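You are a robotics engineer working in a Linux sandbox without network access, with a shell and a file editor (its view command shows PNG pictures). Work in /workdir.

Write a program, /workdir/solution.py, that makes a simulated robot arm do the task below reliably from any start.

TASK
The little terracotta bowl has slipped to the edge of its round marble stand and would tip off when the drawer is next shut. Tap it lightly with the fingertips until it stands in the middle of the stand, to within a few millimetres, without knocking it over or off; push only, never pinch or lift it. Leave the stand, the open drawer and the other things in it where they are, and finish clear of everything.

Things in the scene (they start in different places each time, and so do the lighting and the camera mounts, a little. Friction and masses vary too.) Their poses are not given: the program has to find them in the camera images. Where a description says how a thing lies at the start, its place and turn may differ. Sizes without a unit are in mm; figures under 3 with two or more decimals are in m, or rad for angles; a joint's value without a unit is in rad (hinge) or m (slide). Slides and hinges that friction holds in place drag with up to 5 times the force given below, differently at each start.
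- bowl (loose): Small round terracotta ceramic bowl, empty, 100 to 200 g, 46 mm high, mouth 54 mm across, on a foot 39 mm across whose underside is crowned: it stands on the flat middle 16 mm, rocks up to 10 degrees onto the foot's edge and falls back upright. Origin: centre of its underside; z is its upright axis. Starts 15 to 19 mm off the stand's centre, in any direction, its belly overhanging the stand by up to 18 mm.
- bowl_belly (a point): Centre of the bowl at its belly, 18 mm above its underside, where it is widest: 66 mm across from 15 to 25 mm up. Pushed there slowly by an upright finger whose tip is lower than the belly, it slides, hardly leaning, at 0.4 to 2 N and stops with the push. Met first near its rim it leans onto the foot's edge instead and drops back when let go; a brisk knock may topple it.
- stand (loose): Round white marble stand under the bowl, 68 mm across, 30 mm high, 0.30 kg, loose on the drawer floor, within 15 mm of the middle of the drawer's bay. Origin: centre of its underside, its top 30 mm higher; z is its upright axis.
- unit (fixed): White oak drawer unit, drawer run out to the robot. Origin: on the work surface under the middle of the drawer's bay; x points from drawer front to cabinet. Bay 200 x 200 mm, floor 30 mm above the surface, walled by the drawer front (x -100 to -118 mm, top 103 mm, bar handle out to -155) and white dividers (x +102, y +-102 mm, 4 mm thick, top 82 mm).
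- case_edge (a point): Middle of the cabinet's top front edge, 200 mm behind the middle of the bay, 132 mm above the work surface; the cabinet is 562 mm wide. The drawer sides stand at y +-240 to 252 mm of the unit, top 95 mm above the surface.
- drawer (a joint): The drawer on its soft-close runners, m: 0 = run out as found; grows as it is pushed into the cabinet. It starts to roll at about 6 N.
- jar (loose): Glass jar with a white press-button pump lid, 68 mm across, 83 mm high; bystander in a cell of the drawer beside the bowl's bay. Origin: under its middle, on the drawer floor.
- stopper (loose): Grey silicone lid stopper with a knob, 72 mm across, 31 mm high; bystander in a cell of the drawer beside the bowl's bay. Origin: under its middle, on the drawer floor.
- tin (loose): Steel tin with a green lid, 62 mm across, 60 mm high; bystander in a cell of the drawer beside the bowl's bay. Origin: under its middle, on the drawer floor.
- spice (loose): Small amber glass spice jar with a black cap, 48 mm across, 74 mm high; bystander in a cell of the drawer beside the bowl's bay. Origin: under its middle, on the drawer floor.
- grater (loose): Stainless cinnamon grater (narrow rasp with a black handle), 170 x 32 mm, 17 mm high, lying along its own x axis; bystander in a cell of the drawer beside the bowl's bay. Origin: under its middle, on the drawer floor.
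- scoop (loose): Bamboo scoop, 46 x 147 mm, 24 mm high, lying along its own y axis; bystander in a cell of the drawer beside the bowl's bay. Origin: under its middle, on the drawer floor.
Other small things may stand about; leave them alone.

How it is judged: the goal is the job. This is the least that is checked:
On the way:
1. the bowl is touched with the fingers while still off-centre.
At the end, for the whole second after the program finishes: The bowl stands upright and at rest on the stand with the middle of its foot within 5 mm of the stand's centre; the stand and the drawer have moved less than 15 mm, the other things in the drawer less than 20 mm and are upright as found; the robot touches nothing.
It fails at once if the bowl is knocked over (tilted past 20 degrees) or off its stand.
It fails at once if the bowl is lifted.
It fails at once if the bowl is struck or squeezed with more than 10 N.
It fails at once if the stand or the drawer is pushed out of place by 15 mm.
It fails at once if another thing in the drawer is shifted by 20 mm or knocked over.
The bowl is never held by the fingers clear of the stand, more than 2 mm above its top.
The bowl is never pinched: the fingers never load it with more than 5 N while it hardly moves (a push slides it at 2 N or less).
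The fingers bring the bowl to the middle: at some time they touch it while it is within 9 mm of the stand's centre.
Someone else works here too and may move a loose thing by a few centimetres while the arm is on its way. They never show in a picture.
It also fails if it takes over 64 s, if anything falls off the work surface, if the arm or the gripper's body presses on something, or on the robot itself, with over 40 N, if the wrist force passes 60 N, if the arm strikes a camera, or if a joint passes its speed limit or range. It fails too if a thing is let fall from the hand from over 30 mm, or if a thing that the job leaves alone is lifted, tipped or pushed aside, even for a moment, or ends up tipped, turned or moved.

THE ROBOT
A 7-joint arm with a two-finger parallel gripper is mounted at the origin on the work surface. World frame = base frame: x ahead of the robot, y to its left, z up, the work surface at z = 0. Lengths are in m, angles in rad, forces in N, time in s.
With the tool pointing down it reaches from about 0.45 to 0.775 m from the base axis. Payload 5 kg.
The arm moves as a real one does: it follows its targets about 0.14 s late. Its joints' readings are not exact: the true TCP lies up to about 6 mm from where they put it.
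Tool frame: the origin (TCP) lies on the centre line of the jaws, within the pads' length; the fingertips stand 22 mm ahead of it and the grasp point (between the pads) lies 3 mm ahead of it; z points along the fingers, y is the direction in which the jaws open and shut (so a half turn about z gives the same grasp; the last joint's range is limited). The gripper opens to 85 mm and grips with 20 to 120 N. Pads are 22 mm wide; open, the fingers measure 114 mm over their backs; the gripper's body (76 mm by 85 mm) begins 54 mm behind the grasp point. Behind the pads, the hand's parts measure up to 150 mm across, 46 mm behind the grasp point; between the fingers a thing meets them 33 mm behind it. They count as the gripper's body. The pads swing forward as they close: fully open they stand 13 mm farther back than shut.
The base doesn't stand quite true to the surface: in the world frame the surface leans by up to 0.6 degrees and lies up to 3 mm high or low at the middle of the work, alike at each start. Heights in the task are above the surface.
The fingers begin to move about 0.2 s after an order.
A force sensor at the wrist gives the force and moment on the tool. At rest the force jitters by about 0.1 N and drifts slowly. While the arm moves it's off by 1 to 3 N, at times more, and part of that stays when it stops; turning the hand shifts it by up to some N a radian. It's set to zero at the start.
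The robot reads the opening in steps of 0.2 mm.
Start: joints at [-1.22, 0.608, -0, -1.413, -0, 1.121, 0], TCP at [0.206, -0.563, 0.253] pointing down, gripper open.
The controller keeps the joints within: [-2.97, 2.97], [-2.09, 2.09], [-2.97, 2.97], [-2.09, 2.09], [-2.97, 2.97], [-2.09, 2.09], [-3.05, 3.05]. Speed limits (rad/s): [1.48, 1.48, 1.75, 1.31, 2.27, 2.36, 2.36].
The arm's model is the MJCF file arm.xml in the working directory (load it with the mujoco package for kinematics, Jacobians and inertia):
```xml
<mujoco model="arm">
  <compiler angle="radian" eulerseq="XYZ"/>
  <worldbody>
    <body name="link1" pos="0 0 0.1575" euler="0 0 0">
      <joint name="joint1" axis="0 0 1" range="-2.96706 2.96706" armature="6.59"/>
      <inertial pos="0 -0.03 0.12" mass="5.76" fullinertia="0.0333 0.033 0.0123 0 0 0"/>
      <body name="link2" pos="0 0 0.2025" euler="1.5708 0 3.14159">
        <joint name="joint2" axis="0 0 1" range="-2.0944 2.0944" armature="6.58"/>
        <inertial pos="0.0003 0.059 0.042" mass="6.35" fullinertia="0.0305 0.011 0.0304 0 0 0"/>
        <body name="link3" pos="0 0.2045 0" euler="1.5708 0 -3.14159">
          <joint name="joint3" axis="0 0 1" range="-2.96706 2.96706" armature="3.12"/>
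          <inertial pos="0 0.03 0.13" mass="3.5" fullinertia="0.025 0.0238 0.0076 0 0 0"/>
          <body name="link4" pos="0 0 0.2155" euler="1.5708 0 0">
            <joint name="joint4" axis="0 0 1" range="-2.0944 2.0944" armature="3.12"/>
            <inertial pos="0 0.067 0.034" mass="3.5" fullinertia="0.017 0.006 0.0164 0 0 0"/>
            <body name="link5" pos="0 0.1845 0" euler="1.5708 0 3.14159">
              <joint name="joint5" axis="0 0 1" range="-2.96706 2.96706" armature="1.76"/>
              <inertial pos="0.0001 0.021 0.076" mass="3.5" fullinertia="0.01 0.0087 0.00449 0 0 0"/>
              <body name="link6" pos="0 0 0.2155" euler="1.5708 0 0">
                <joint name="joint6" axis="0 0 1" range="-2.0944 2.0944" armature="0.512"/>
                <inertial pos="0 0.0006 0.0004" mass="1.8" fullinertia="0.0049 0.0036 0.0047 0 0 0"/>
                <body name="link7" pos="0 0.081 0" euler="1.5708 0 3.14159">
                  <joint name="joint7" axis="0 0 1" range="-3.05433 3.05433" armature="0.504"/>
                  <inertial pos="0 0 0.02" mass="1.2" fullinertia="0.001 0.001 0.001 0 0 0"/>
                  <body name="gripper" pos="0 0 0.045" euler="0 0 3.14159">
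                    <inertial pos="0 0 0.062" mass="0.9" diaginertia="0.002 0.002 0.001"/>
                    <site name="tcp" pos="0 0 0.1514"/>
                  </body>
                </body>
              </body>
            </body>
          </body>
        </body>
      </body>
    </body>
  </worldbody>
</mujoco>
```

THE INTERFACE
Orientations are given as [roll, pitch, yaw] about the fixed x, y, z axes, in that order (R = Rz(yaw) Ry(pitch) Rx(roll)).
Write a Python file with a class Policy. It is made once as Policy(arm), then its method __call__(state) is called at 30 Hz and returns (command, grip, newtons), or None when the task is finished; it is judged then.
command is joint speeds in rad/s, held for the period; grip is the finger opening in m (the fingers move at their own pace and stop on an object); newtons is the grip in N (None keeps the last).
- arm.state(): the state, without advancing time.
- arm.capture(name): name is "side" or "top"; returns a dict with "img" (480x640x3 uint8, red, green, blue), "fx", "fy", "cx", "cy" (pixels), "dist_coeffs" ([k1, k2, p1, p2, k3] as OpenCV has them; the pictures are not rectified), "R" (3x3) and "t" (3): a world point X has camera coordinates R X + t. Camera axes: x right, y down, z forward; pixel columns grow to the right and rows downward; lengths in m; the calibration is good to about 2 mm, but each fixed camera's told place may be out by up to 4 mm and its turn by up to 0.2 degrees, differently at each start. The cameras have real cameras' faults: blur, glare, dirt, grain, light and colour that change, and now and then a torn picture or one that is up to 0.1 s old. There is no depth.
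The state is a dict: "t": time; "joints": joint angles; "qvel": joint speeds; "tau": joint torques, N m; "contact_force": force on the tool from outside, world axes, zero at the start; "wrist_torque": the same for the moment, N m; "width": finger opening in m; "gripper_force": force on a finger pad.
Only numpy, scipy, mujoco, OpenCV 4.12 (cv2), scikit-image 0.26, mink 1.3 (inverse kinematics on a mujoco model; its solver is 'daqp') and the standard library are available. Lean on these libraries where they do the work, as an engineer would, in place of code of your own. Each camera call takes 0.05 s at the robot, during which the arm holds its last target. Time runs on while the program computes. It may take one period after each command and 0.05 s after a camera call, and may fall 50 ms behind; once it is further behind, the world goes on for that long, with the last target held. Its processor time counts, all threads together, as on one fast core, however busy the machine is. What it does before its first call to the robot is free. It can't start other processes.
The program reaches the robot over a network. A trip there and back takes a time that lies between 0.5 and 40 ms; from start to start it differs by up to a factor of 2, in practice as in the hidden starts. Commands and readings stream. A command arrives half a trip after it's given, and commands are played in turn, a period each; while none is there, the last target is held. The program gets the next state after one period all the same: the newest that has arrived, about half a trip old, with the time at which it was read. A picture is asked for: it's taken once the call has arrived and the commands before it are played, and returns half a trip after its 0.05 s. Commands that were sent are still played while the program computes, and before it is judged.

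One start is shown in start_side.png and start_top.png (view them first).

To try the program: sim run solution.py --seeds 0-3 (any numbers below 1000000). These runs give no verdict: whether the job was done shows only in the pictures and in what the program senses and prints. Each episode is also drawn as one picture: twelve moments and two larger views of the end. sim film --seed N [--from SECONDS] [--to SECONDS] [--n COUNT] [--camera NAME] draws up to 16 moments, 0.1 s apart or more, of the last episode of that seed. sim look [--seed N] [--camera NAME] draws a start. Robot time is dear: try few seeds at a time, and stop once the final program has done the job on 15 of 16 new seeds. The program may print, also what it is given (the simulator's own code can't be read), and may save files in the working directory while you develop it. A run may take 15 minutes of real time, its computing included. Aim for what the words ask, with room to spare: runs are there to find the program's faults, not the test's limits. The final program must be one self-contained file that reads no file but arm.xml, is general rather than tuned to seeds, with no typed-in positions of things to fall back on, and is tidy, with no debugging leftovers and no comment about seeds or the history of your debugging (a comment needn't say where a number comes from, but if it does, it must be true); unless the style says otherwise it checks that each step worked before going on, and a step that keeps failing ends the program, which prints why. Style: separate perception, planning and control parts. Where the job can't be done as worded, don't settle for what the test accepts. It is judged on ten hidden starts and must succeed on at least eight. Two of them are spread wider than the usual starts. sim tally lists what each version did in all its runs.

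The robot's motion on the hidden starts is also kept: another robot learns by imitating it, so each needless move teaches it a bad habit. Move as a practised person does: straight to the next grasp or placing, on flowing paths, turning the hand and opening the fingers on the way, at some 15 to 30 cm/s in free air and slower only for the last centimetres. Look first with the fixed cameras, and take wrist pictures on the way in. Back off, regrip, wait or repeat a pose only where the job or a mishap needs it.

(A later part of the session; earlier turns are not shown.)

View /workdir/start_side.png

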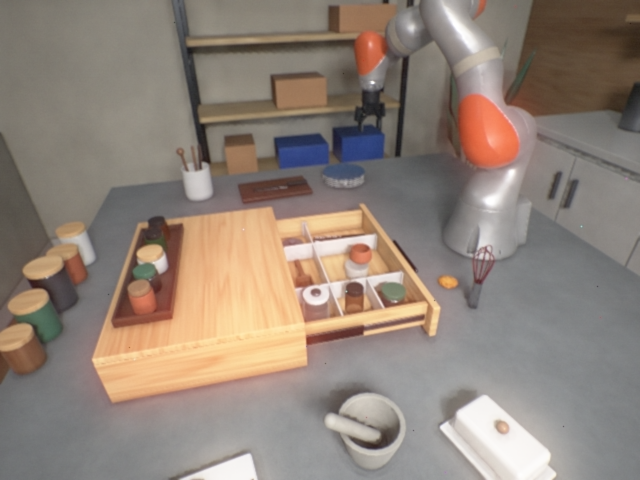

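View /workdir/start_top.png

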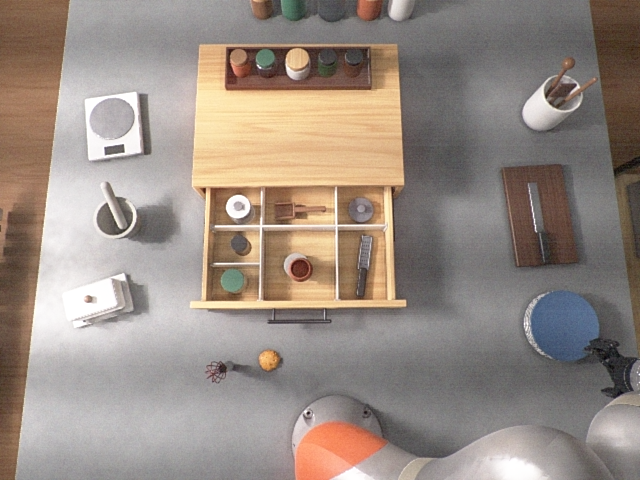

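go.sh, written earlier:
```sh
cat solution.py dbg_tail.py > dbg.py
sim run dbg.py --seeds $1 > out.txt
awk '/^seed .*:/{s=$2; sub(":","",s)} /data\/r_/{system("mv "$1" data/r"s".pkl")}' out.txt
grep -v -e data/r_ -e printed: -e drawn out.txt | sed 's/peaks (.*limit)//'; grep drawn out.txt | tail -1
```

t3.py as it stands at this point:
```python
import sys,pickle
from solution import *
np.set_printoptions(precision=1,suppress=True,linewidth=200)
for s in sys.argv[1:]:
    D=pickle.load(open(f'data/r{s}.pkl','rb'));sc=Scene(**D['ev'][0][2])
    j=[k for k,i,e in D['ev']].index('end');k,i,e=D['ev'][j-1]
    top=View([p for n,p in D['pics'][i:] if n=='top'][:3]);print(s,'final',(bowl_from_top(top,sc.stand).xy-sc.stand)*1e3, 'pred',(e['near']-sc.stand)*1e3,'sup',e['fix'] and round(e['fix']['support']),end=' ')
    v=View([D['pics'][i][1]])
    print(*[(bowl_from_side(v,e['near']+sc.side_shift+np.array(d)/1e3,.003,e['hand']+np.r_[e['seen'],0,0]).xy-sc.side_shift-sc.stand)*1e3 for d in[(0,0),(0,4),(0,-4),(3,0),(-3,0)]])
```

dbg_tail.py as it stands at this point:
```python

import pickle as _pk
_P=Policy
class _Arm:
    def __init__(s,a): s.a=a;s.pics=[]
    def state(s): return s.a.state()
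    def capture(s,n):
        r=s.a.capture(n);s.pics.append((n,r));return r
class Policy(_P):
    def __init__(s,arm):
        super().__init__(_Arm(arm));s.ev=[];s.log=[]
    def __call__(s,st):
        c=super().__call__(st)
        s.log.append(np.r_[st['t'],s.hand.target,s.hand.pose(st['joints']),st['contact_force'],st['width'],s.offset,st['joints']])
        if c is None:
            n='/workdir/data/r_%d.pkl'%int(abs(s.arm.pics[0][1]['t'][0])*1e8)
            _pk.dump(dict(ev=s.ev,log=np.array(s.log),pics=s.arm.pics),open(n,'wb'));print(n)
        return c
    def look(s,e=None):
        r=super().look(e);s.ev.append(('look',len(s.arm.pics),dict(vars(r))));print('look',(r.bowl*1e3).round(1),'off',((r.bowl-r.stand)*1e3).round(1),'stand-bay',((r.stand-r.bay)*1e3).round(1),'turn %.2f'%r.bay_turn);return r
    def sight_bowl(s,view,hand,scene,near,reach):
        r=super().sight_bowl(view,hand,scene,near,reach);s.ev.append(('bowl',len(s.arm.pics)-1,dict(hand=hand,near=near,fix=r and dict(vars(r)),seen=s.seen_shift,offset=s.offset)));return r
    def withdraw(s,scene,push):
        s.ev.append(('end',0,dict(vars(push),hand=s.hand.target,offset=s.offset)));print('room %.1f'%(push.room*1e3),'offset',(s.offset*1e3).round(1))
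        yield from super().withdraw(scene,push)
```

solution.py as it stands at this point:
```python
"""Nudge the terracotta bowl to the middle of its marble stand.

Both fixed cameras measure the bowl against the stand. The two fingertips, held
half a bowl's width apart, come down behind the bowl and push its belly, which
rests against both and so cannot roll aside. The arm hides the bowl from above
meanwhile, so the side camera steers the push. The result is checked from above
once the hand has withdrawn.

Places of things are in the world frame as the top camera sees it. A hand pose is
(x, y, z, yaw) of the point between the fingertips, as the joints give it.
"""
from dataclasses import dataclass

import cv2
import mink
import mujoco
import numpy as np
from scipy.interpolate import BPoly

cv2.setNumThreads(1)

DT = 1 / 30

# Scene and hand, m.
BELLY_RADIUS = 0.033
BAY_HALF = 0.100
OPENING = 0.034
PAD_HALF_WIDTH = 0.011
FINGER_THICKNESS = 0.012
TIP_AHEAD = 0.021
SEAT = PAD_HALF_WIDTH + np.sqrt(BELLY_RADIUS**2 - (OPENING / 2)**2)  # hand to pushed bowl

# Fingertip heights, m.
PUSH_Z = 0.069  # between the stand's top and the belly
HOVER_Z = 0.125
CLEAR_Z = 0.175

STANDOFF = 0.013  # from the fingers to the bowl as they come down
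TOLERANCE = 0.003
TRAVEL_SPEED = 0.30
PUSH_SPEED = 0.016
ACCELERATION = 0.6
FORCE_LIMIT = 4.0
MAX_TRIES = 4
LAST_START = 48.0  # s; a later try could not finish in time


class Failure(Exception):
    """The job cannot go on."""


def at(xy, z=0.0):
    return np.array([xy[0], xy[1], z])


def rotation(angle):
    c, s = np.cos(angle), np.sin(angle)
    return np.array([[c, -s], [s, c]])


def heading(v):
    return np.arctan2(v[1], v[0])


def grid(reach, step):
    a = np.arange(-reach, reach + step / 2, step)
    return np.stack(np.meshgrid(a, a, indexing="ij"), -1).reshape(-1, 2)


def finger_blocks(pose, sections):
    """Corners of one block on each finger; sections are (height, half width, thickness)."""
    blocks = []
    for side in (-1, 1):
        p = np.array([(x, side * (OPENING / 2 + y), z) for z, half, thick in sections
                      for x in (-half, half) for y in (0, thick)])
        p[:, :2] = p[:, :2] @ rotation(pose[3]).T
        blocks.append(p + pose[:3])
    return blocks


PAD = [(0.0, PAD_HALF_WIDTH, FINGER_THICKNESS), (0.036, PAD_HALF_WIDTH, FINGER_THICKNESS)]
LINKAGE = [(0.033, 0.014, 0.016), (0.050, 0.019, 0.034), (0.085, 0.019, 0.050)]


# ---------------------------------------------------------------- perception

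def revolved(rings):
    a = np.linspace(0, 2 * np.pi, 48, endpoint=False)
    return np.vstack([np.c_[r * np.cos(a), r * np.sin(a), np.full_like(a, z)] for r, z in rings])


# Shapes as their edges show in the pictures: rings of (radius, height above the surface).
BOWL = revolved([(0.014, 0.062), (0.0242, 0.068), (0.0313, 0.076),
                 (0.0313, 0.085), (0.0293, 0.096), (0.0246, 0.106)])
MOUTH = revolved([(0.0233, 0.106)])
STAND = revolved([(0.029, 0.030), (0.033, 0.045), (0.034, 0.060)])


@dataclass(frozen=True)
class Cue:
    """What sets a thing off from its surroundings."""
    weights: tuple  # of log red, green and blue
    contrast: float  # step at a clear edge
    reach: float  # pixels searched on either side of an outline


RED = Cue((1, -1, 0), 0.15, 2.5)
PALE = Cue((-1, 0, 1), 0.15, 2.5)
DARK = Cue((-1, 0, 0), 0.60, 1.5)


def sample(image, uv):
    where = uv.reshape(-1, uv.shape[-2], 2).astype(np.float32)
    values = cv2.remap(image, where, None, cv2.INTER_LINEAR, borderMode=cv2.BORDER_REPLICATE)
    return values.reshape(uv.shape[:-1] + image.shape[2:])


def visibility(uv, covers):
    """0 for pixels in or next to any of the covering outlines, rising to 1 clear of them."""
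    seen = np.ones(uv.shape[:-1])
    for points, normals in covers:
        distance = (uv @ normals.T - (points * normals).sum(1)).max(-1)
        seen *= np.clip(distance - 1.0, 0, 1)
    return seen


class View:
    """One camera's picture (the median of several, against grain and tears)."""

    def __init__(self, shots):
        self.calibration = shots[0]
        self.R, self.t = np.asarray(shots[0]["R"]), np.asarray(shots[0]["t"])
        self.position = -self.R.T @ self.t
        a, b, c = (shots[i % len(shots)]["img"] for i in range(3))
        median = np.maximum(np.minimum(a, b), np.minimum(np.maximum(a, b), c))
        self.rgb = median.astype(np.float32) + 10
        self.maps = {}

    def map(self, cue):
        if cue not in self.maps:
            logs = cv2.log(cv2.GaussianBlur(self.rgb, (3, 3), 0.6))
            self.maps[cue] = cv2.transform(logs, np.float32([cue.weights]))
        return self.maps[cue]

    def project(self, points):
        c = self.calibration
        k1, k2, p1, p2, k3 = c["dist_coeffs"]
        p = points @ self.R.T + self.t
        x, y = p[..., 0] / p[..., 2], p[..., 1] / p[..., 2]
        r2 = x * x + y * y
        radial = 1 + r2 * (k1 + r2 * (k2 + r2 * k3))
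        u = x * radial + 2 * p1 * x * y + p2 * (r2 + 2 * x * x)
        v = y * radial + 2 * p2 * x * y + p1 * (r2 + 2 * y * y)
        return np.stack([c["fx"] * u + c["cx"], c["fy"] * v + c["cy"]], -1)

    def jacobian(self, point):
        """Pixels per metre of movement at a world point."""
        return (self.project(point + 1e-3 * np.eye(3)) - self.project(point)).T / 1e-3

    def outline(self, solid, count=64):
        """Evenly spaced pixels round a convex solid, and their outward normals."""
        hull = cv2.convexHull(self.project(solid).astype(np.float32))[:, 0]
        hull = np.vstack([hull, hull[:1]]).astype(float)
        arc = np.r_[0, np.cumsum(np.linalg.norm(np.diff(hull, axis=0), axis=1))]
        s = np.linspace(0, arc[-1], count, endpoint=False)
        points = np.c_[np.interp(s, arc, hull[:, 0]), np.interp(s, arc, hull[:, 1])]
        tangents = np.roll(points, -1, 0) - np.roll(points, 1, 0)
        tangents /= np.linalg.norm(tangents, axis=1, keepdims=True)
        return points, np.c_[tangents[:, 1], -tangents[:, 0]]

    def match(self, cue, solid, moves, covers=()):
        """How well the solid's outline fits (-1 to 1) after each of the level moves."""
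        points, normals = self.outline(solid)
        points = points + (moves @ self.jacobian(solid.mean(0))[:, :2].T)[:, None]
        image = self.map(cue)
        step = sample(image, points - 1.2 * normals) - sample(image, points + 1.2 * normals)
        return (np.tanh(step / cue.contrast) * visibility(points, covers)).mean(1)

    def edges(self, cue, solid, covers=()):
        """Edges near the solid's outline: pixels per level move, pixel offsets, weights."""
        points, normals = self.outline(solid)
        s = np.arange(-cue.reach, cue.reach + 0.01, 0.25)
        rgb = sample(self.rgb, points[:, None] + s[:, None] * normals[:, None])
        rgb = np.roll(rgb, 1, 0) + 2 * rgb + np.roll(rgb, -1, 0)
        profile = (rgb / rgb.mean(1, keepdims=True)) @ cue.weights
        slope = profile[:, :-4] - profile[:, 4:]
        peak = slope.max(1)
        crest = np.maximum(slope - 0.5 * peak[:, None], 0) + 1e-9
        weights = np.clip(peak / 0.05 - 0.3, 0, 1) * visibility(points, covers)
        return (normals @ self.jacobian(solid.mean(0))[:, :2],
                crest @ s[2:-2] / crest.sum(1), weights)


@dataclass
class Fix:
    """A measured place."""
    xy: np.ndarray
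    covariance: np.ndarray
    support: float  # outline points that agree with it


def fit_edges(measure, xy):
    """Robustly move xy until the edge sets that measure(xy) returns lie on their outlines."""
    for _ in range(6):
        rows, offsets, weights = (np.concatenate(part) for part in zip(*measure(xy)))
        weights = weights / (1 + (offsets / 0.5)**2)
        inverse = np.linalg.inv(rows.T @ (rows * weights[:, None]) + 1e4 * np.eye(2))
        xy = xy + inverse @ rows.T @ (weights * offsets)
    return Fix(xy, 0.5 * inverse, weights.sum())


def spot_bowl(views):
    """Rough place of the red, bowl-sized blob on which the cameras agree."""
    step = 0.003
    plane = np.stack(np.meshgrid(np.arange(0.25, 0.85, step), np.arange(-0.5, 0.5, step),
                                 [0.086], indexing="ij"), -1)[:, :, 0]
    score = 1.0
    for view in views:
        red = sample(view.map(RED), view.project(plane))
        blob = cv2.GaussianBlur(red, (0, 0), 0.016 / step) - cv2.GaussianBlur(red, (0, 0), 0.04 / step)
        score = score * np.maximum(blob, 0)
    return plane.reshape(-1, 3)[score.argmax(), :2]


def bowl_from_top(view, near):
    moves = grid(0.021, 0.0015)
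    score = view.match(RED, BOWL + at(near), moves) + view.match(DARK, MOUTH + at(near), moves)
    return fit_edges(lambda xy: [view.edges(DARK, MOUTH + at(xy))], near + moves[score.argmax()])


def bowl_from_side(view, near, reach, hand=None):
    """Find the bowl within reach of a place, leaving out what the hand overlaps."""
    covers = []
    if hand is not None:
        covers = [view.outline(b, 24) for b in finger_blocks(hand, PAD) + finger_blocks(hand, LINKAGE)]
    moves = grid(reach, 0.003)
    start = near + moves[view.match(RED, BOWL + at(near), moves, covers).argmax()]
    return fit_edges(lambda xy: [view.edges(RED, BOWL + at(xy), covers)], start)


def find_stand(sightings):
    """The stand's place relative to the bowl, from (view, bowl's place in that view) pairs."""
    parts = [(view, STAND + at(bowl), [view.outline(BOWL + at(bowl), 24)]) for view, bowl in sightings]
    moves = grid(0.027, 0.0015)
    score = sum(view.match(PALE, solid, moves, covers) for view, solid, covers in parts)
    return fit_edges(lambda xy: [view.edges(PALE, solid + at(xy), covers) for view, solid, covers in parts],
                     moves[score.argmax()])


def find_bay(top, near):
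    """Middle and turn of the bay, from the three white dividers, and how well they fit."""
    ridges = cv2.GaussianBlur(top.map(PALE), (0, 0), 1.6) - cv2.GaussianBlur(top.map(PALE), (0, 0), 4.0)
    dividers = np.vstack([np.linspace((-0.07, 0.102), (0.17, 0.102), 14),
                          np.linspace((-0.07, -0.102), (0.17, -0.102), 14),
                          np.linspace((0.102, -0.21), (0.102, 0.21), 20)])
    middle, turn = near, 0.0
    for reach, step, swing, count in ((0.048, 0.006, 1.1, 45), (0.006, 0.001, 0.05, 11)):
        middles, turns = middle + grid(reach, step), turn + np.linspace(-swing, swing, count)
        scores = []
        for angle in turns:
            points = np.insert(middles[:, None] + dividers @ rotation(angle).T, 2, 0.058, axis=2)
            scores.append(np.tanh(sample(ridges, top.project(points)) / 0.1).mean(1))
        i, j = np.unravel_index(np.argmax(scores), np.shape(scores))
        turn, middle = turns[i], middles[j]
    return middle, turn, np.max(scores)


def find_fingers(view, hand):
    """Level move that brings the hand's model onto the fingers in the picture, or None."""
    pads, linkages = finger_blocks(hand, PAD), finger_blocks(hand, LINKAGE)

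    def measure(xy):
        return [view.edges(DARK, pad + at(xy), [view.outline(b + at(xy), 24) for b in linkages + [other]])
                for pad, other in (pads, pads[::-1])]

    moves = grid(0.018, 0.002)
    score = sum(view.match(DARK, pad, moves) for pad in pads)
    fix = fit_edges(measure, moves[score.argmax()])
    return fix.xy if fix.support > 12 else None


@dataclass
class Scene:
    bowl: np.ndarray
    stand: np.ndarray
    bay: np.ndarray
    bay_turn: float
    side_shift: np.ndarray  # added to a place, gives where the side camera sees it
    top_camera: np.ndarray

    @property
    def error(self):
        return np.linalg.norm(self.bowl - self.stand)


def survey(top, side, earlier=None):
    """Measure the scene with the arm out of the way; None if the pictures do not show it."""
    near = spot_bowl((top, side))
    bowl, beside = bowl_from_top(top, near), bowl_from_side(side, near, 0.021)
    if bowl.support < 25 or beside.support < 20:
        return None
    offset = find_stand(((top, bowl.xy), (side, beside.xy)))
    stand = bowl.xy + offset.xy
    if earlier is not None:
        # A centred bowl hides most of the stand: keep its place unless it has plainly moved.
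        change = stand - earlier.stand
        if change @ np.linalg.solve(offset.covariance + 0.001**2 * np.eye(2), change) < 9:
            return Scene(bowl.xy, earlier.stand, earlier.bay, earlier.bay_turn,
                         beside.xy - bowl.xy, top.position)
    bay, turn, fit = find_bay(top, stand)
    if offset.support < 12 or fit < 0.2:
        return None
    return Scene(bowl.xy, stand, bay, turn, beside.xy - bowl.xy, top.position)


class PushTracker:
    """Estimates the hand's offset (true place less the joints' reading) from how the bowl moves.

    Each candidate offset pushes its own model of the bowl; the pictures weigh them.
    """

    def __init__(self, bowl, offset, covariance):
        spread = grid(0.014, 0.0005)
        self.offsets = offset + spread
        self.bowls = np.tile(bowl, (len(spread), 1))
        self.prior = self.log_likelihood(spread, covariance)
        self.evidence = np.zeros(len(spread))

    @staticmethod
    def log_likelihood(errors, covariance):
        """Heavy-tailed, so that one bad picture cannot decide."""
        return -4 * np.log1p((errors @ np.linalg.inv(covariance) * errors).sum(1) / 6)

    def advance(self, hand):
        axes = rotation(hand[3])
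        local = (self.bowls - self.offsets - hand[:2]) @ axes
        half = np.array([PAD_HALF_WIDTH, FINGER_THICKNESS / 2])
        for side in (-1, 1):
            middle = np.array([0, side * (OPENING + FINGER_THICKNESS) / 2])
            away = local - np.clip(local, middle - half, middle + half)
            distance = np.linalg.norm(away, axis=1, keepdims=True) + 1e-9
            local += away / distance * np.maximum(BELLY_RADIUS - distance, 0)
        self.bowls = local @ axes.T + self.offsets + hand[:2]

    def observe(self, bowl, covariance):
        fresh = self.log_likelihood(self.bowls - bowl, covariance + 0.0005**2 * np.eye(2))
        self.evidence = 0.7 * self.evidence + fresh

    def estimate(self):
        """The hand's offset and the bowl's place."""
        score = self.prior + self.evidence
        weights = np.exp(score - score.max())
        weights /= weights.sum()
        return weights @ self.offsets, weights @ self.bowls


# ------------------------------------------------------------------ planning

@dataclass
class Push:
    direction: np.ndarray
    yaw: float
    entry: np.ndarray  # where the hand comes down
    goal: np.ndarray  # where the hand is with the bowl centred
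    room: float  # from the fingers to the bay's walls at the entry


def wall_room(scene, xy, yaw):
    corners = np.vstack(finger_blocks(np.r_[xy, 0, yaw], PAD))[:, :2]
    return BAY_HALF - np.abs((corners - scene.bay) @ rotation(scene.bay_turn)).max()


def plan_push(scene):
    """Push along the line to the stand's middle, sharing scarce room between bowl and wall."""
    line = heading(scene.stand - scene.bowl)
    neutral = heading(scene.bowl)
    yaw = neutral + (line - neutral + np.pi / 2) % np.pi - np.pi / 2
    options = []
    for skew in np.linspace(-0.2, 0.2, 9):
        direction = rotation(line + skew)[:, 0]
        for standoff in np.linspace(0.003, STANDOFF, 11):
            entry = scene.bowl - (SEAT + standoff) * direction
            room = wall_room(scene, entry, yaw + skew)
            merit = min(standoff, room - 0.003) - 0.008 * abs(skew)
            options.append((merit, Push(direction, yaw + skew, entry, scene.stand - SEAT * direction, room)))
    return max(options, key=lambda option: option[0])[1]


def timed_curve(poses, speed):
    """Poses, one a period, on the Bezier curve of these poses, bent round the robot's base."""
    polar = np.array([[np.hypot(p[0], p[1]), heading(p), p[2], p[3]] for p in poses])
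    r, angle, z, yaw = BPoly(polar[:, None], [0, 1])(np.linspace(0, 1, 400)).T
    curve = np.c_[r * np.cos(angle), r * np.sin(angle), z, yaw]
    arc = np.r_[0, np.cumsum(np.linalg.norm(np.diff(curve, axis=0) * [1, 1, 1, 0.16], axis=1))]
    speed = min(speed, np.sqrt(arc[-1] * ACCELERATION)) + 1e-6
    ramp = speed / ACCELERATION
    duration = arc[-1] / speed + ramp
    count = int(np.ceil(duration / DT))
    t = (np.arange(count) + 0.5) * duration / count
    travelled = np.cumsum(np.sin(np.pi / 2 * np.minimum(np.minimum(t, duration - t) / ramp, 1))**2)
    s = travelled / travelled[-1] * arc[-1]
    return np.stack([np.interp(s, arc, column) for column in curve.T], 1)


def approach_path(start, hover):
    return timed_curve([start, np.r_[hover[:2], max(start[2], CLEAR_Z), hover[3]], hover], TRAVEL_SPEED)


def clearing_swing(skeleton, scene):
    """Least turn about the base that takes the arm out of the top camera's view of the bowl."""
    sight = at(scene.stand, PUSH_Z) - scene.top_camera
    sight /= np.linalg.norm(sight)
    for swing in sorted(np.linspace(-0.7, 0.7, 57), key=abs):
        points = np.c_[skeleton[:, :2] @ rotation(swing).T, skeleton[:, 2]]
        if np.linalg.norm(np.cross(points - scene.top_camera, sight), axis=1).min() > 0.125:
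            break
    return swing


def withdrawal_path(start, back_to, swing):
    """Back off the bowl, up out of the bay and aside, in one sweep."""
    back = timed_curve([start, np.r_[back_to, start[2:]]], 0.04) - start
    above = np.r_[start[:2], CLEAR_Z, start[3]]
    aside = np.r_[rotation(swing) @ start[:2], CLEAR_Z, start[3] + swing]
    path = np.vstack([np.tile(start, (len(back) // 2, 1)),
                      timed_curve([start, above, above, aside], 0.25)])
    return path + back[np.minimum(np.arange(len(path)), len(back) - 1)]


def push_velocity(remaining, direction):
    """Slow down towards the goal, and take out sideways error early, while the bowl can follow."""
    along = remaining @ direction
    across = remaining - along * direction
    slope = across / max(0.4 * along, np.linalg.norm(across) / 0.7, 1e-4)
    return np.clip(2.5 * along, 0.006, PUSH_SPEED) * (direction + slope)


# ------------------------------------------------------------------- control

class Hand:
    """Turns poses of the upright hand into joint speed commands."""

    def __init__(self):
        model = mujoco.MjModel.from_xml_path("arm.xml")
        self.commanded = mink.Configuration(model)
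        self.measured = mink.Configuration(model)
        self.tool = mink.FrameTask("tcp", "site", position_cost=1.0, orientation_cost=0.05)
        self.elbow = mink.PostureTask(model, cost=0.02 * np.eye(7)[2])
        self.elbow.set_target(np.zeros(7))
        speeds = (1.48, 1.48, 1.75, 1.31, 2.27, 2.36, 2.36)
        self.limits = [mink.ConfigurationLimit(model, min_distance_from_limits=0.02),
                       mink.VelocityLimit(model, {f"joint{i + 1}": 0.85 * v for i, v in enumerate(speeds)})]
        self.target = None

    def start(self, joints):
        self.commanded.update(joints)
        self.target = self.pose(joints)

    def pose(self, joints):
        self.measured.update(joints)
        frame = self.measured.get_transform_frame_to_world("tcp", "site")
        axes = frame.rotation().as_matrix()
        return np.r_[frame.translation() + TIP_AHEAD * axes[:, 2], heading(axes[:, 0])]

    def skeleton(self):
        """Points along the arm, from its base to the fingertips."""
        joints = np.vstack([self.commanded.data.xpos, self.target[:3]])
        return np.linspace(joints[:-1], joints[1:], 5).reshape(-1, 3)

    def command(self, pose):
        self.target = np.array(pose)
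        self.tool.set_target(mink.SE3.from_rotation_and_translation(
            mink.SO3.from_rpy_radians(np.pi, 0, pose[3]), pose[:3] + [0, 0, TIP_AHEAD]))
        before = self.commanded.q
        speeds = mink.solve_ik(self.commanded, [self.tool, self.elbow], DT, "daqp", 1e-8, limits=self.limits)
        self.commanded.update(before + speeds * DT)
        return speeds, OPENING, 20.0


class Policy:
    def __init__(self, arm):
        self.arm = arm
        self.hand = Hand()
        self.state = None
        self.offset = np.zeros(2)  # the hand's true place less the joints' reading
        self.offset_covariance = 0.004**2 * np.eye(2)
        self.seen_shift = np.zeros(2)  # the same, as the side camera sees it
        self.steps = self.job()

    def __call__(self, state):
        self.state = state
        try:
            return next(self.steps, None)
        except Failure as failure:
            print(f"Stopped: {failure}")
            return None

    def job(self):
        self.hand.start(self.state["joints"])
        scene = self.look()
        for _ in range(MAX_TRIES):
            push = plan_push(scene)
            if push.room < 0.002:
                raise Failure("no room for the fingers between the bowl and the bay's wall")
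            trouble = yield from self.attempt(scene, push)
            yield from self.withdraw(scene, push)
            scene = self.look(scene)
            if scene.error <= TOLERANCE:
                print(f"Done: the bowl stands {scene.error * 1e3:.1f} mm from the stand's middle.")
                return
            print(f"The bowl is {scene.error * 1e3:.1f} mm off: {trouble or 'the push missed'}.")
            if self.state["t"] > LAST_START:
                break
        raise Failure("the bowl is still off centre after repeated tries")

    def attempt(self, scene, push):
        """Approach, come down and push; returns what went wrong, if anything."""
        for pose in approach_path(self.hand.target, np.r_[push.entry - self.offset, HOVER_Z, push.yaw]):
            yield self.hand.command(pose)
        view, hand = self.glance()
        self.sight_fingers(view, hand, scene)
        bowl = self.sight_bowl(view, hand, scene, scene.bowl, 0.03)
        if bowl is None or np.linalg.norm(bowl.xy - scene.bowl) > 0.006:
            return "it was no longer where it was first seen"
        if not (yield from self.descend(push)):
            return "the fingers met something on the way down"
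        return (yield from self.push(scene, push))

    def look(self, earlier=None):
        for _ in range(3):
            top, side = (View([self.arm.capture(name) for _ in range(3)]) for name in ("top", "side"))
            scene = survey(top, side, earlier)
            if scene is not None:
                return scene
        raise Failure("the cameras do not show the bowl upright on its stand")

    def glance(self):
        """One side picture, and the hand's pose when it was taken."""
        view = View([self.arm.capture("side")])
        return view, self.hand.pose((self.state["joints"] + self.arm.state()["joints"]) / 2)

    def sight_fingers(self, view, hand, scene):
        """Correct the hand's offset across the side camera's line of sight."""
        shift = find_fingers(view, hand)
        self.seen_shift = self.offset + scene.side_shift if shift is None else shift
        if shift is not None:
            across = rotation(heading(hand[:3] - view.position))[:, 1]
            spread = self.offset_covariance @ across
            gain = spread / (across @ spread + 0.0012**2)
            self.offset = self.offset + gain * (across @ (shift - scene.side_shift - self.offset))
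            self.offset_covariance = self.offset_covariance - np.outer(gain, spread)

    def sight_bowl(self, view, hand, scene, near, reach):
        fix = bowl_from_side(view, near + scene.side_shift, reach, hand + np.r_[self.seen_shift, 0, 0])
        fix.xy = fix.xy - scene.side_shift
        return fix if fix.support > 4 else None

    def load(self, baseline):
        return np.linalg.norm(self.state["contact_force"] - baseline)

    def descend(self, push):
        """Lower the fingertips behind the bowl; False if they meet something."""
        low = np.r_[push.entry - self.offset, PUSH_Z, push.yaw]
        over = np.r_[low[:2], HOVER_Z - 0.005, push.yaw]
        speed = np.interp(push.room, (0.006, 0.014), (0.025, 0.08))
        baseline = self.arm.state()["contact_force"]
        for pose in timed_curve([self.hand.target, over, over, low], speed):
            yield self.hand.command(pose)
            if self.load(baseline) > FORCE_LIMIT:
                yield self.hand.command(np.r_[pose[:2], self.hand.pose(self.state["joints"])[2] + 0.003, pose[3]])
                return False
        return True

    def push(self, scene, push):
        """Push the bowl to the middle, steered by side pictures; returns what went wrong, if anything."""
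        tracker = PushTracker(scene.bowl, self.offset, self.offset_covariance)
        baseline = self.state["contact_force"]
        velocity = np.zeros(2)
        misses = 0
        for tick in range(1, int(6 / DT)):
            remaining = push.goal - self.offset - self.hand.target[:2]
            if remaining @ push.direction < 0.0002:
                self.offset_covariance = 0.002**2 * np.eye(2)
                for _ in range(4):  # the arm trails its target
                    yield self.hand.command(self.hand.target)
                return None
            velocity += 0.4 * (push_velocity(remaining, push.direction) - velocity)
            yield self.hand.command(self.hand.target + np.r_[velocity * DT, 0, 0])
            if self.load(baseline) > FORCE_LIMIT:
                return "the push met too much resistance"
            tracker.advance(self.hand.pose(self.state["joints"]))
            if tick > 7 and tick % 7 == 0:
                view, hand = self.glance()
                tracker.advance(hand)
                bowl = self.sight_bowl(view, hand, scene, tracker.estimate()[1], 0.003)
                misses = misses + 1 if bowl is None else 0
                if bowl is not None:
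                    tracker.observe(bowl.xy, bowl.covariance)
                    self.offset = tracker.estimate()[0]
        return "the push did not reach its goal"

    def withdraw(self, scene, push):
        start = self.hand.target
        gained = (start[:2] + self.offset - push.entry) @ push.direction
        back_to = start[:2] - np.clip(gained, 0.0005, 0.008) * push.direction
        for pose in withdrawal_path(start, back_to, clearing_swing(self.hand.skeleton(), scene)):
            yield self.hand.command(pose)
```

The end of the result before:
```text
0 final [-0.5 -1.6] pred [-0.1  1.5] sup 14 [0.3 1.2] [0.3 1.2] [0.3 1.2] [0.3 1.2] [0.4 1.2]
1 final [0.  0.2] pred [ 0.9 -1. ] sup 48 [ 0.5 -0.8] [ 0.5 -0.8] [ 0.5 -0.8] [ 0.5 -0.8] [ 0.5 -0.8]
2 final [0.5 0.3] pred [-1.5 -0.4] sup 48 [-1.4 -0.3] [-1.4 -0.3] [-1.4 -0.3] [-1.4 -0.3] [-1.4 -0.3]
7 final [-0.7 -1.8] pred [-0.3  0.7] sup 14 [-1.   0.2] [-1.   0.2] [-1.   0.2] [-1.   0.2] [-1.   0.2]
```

```bash
cd /workdir; python - <<'E'
s=open('solution.py').read()
def R(a,b):
    global s
    assert s.count(a)==1,a
    s=s.replace(a,b)
R("TIP_AHEAD = 0.021","TIP_AHEAD = 0.020  # of the TCP, at this opening")
R('''PAD = [(0.0, PAD_HALF_WIDTH, FINGER_THICKNESS), (0.036, PAD_HALF_WIDTH, FINGER_THICKNESS)]
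LINKAGE = [(0.033, 0.014, 0.016), (0.050, 0.019, 0.034), (0.085, 0.019, 0.050)]''',
'''PAD = [(0.005, PAD_HALF_WIDTH, FINGER_THICKNESS), (0.041, PAD_HALF_WIDTH, FINGER_THICKNESS)]
LINKAGE = [(0.038, 0.014, 0.016), (0.055, 0.019, 0.034), (0.090, 0.019, 0.050)]''')
R('''(0.034, 0.060)])
''','''(0.034, 0.060)])
# The gripper's body and the wrist over it; heights above the fingertips.
BODY = revolved([(0.037, 0.105), (0.037, 0.175)])
WRIST = revolved([(0.045, 0.178), (0.055, 0.220)])
''')
R('''        self.maps = {}
''','''        self.maps = {}
        self.usable = np.ones(median.shape[:2], np.float32)
''')
a=s.index('def visibility');b=s.index('class View')
s=s[:a]+s[b:]
R('''    def match(self''','''    def visibility(self, uv, covers):
        """1 for usable pixels clear of the covering outlines, falling to 0 next to them."""
        seen = sample(self.usable, uv)
        for points, normals in covers:
            distance = (uv @ normals.T - (points * normals).sum(1)).max(-1)
            seen = seen * np.clip(distance - 1.0, 0, 1)
        return seen

    def match(self''')
s=s.replace("* visibility(","* self.visibility(")
a=s.index('def find_fingers');b=s.index('@dataclass\nclass Scene')
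s=s[:a]+'''def find_hand(view, background, hand):
    """Level move that brings the hand's model onto the black gripper in the picture, or None."""
    pads, linkages = finger_blocks(hand, PAD), finger_blocks(hand, LINKAGE)
    body = BODY + hand[:3]
    black = np.median(sample(view.rgb, view.project(0.5 * (body + body.mean(0))))[:, 0])
    view.usable = np.float32(cv2.erode(background.rgb[..., 0], np.ones((3, 3))) > 1.5 * black)
    parts = [(pads[0], linkages + [pads[1]]), (pads[1], linkages + [pads[0]]),
             (body, [np.vstack(linkages), WRIST + hand[:3]])]

    def covers(solids, xy):
        return [view.outline(solid + at(xy), 24) for solid in solids]

    moves = grid(0.018, 0.002)
    score = sum(view.match(DARK, solid, moves) for solid, _ in parts)
    fix = fit_edges(lambda xy: [view.edges(DARK, solid + at(xy), covers(others, xy)) for solid, others in parts],
                    moves[score.argmax()])
    return fix.xy if fix.support > 12 else None


'''+s[b:]
open('solution.py','w').write(s)
E
cat > t4.py <<'E'
import sys,pickle,glob,time
from solution import *
np.set_printoptions(precision=1,suppress=True,linewidth=200)
for s in sys.argv[1:]:
    D=pickle.load(open(f'data/r{s}.pkl','rb'));sc=D['ev'][0][2];bg=View([p for n,p in D['pics'] if n=='side'][:3]);o=[]
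    for k,i,e in D['ev']:
        if k=='bowl':
            v=View([D['pics'][i][1]]);t=time.time();sh=find_hand(v,bg,e['hand']);t=time.time()-t
            A=rotation(heading(e['hand'][:3]-v.position));o.append((sh-sc['side_shift'])@A*1e3 if sh is not None else [np.nan]*2)
        if k=='end':print(s,'final',e['offset']@A*1e3,t)
    print(np.array(o).T)
for f in sorted(glob.glob('data/[re]*.pkl')):
    D=pickle.load(open(f,'rb'))
    P=D['pics'] if 'ev' in D else [(n,x) for t,n,r,p in D['pics'] for x in r]
    o=[]
    for sl in(slice(0,3),slice(-3,None)):
        top,side=(View([p for n,p in P if n==m][sl]) for m in('top','side'))
        near=spot_bowl((top,side));b,bs=bowl_from_top(top,near),bowl_from_side(side,near,.021);F=find_stand(((top,b.xy),(side,bs.xy)));o.append(b.xy+F.xy)
    print(f,(o[1]-o[0])*1e3,np.sqrt(np.diag(F.covariance))*1e3,np.array([F.support,b.support,bs.support]))
for f in sorted(glob.glob('data/[sr]*.pkl')):
    D=pickle.load(open(f,'rb'))
    for m in('top','side'):
        I=np.array([p['img'][:,:150,1] for p in (D[m] if m in D else[p for n,p in D['pics'] if n==m])],np.float32);G=np.diff(cv2.blur(I.reshape(-1,150),(3,3)).reshape(I.shape),axis=2)
        e=np.abs(G-np.median(G,0)).reshape(len(I),24,-1).mean(2);r=e.max(1)/np.median(e.max(1))
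        if r.max()>1.5:print(f,m,r)
E
python t4.py 0 1 2 7
```

```text
0 final [-1.9  5.3] 0.016634702682495117
[[13.1  5.   5.4  6.9  7.3  6.4  6.2  6.2  5.3]
 [ 5.9  6.7  6.8  6.5  6.7  6.7  6.4  6.6  6.6]]
1 final [-5.5  1.5] 0.015137434005737305
[[7.2 4.1 3.7 4.5 4.4 3.9 3.4 3.5]
 [1.1 1.  1.2 0.8 0.8 0.7 0.5 1.1]]
2 final [0.1 7.8] 0.01466989517211914
[[ 7.4  6.2  7.7  9.4  7.5  8.4  8.6  8.1]
 [ 7.8 10.7  9.1  8.7 10.   9.7  9.5  9.7]]
7 final [-0.2  1.4] 0.01570296287536621
[[9.1 9.7 9.3 8.1 6.4 5.8 6.3 5.8 5.6]
 [1.9 2.4 2.7 3.1 2.9 3.1 3.2 3.5 3.3]]
data/e0.pkl [0.1 2.1] [0.4 0.5] [39.4 56.7 56.5]
data/e1.pkl [ 1.5 -0.5] [0.5 0.6] [32.  62.2 59.3]
data/e2.pkl [0.8 0.1] [0.4 0.6] [39.1 62.2 61.8]
data/e3.pkl [-0.6 -2.1] [0.4 0.8] [33.6 62.3 60.1]
data/r0.pkl [-1.9  1.9] [0.5 0.5] [35.1 56.5 18.2]
data/r1.pkl [-1.9 -1.2] [0.5 0.6] [31.5 61.4 57.7]
data/r2.pkl [0.4 1.2] [0.5 0.9] [31.6 61.4 62.5]
data/r7.pkl [-0.5  1.1] [0.4 0.8] [39.  55.2 51.7]
data/r0.pkl top [2.5 2.5 2.5 1.  1.  1.  1.  1.  1.  1.  1.  1. ]
data/r1.pkl side [1.  1.2 1.  1.  0.8 1.  0.9 2.1 0.9 1.3 0.7 1.2 2.  1.1]
data/r2.pkl side [1.  1.  1.  1.  0.9 0.9 0.9 1.1 0.9 0.9 1.4 1.9 1.2 1.1]
data/r7.pkl side [1.2 1.1 1.2 0.9 1.  1.3 1.  1.  0.9 0.9 1.8 0.9 1.  1.  2. ]
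data/s0.pkl side [0.7 2.3 0.7 0.7 1.3 1.3]
data/s1.pkl side [0.7 0.5 0.7 1.7 1.3 1.4]
```

```bash
cd /workdir; python - <<'E'
s=open('solution.py').read()
def R(a,b):
    global s
    assert s.count(a)==1,a
    s=s.replace(a,b)
def B(a,b,t):
    global s
    s=s[:s.index(a)]+t+s[s.index(b):]
R("    top_camera: np.ndarray\n","    top: View\n    side: View\n")
B("    if earlier is not None:\n","class PushTracker",'''    # A centred bowl hides most of the stand: keep its place unless it has plainly moved.
    if earlier is not None and np.linalg.norm(stand - earlier.stand) < 0.0045:
        return Scene(bowl.xy, earlier.stand, earlier.bay, earlier.bay_turn, beside.xy - bowl.xy, top, side)
    bay, turn, fit = find_bay(top, stand)
    if offset.support < 12 or fit < 0.2:
        return None
    return Scene(bowl.xy, stand, bay, turn, beside.xy - bowl.xy, top, side)


''')
R("    room: float  # from the fingers to the bay's walls at the entry\n","    standoff: float  # from the fingers to the bowl at the entry\n    room: float  # from the fingers to the bay's walls at the entry\n")
B("def wall_room","def timed_curve",'''def wall_room(scene, xy, yaw):
    """Only the fingertips get below the dividers' tops; the knuckles are level with the drawer front's."""
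    def corners(section):
        points = np.vstack(finger_blocks(np.r_[xy, 0, yaw], [section]))[:, :2]
        return (points - scene.bay) @ rotation(scene.bay_turn)

    return BAY_HALF - max(np.abs(corners(PAD[0])).max(), -corners(LINKAGE[0])[:, 0].min())


def plan_push(scene):
    """Push along the line to the stand's middle; near a wall, turn the hand a little and start closer."""
    line = heading(scene.stand - scene.bowl)
    neutral = heading(scene.bowl)
    yaw = neutral + (line - neutral + np.pi / 2) % np.pi - np.pi / 2
    options = []
    for skew in np.linspace(-0.24, 0.24, 9):
        direction = rotation(line + skew)[:, 0]
        goal = scene.stand - SEAT * direction
        for standoff in np.linspace(0.003, STANDOFF, 11):
            entry = scene.bowl - (SEAT + standoff) * direction
            room = wall_room(scene, entry, yaw + skew)
            merit = min(standoff, room - 0.002) - 0.008 * abs(skew)
            options.append((merit, Push(direction, yaw + skew, entry, goal, standoff, room)))
    return max(options, key=lambda option: option[0])[1]


''')
B("def clearing_swing","def withdrawal_path",'''def clearing_swing(skeleton, scene):
    """Least turn about the base that shows the bowl to the top camera, made away from the side camera."""
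    sight = at(scene.stand, PUSH_Z) - scene.top.position
    sight /= np.linalg.norm(sight)
    away = np.sign(heading(scene.stand) - heading(scene.side.position))
    for swing in away * np.linspace(0.05, 0.8, 31):
        points = np.c_[skeleton[:, :2] @ rotation(swing).T, skeleton[:, 2]]
        if np.linalg.norm(np.cross(points - scene.top.position, sight), axis=1).min() > 0.12:
            break
    return swing


''')
R("shift = find_fingers(view, hand)","shift = find_hand(view, scene.side, hand)")
s=s.replace("sight_fingers","sight_hand")
R("    view.usable = np.float32(","    view = copy(view)\n    view.usable = np.float32(")
R("from dataclasses","from copy import copy\nfrom dataclasses")
R('''black gripper in the picture, or None."""''','''black gripper in the picture, or None.

    Edges count only where the background, a picture without the hand, is lighter than the gripper.
    """''')
R('''top, side = (View([self.arm.capture(name) for _ in range(3)]) for name in ("top", "side"))''','''side, top = (View([self.arm.capture(name) for _ in range(3)]) for name in ("side", "top"))''')
R("        misses = 0\n","");R("                misses = misses + 1 if bowl is None else 0\n","")
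R("if tick > 7 and tick % 7 == 0:","if tick % 7 == 0:")
open('solution.py','w').write(s)
s=open('dbg_tail.py').read()
R("dict(vars(r))));print('look'","dict(vars(r),top=None,side=None)));print('look'")
R("'room %.1f'%(push.room*1e3)","'room %.1f standoff %.0f'%(push.room*1e3,push.standoff*1e3)")
open('dbg_tail.py','w').write(s)
E
cat > t5.py <<'E'
from solution import *
np.set_printoptions(precision=2,suppress=True,linewidth=200)
g=np.random.default_rng(0);o=[]
for i in range(600):
    bay=np.array([.55,0]);st=bay+rotation(g.uniform(0,7))[:,0]*.015*g.uniform()**.5;b=st+rotation(g.uniform(0,6.283))[:,0]*g.uniform(.015,.019)
    p=plan_push(Scene(b,st,bay,0,0,None,None));o.append((p.standoff,p.room))
print(np.percentile(o,[0,1,5,10,25,50],axis=0).T*1e3)
for r,a,y in[(.39,0,1.5),(.41,.6,-1.7),(.5,.7,1.7),(.76,-.5,1),(.8,.3,0)]:
    h=Hand();h.start(np.array([-1.22,.608,0,-1.413,0,1.121,0]));T=np.r_[r*np.cos(a),r*np.sin(a),HOVER_Z,a+y];e=0;m=0
    for p in np.vstack([approach_path(h.target,T),timed_curve([T,T-[0,0,.056,0]],.08)]):
        v=h.command(p)[0];m=np.maximum(m,abs(v));e=np.maximum(e,abs(h.pose(h.commanded.q)-p))
    print(r,e*1e3,m,h.commanded.q)
E
python t5.py; bash go.sh 4-6; bash go.sh 8-12
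```

```text
[[ 5.    6.    8.    9.   12.   13.  ]
 [ 6.46  7.8   9.59 11.06 13.77 16.23]]
0.39 [1.05 0.06 0.18 0.49] [0.5  0.41 0.   0.32 0.   0.37 0.62] [-0.    0.56 -0.   -2.07 -0.    0.6  -1.5 ]
0.41 [0.24 0.16 0.02 0.04] [0.65 0.29 0.   0.27 0.   0.45 0.61] [ 0.6   0.56 -0.   -2.07 -0.    0.53  1.7 ]
0.5 [0.06 0.05 0.01 0.  ] [0.49 0.21 0.   0.14 0.   0.31 0.44] [ 0.7   0.67 -0.   -1.83 -0.    0.64 -1.7 ]
0.76 [0.04 0.06 0.01 0.  ] [0.39 0.33 0.   0.36 0.   0.19 0.54] [-0.5   1.19  0.   -0.77  0.    1.18 -1.  ]
0.8 [0.02 0.01 0.01 0.  ] [0.46 0.3  0.   0.36 0.   0.14 0.  ] [ 0.3   1.35  0.   -0.44  0.    1.35  0.  ]
seed 4: ran (10.32 s, 0.07 s of it while the program computed)
  : {'wrist_N': 2.74, 'joint_speed': 0.32}
    look [565.7 -16.2] off [-13.2 -11.2] stand-bay [-4. -3.] turn -0.48
    room 12.7 standoff 10 offset [-0.1 -5.7]
    look [579.2  -4.7] off [0.3 0.3] stand-bay [-4. -3.] turn -0.48
    Done: the bowl stands 0.5 mm from the stand's middle.
seed 5: ran (11.61 s, 0.09 s of it while the program computed)
  : {'wrist_N': 2.51, 'joint_speed': 0.35}
    look [549.7 167.3] off [-16.   -4.4] stand-bay [-13.  -4.] turn -0.20
    room 6.3 standoff 5 offset [ 2.8 -2.9]
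    look [565.6 172.3] off [-0.1  0.7] stand-bay [-13.  -4.] turn -0.20
    Done: the bowl stands 0.7 mm from the stand's middle.
seed 6: ran (11.01 s, 0.07 s of it while the program computed)
  : {'wrist_N': 2.6, 'joint_speed': 0.3}
    look [536.4  88.6] off [  1.3 -17.6] stand-bay [ 6. -1.] turn -0.27
    room 14.7 standoff 13 offset [ 2.3 -4.3]
    look [535.6 106.2] off [0.4 0.1] stand-bay [ 6. -1.] turn -0.27
    Done: the bowl stands 0.5 mm from the stand's middle.
3 run
seed 6 drawn, picture: /workdir/pics/film_22_6.png
seed 8: ran (10.52 s, 0.08 s of it while the program computed)
  : {'wrist_N': 2.56, 'joint_speed': 0.33}
    look [553.   60.9] off [13.7 -7.7] stand-bay [ 3. -1.] turn 0.30
    room 20.9 standoff 13 offset [ 5.1 -3.7]
    look [539.4  68.2] off [ 0.2 -0.5] stand-bay [ 3. -1.] turn 0.30
    Done: the bowl stands 0.5 mm from the stand's middle.
seed 9: ran (9.72 s, 0.09 s of it while the program computed)
  : {'wrist_N': 2.7, 'joint_speed': 0.35}
    look [562.8 -68.3] off [-15.   3.] stand-bay [-4.  9.] turn 0.36
    room 13.6 standoff 12 offset [ 6.8 -3.3]
    look [577.8 -70.8] off [0.1 0.5] stand-bay [-4.  9.] turn 0.36
    Done: the bowl stands 0.5 mm from the stand's middle.
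seed 10: ran (10.11 s, 0.16 s of it while the program computed)
  : {'wrist_N': 2.47, 'joint_speed': 0.39}
    look [499.1 -55.5] off [-9.5 14.4] stand-bay [-5. -7.] turn -0.21
    room 15.5 standoff 13 offset [ 1.9 -2.7]
    look [508.7 -69.7] off [0.1 0.2] stand-bay [-5. -7.] turn -0.21
    Done: the bowl stands 0.2 mm from the stand's middle.
seed 11: ran (10.56 s, 0.08 s of it while the program computed)
  : {'wrist_N': 2.74, 'joint_speed': 0.32}
    look [506.2  19.3] off [ -9.3 -16.2] stand-bay [-14.   7.] turn 0.11
    room 14.7 standoff 13 offset [ 0.4 -4.2]
    look [515.7  35.8] off [0.2 0.2] stand-bay [-14.   7.] turn 0.11
    Done: the bowl stands 0.3 mm from the stand's middle.
seed 12: ran (10.65 s, 0.09 s of it while the program computed)
  : {'wrist_N': 2.52, 'joint_speed': 0.36}
    look [527.4 127. ] off [-17.  -9.] stand-bay [-9. -4.] turn -0.43
    room 13.2 standoff 11 offset [ 4.5 -0.6]
    look [544.4 136.2] off [0.1 0.1] stand-bay [-9. -4.] turn -0.43
    Done: the bowl stands 0.2 mm from the stand's middle.
5 run
seed 12 drawn, picture: /workdir/pics/film_27_12.png
```

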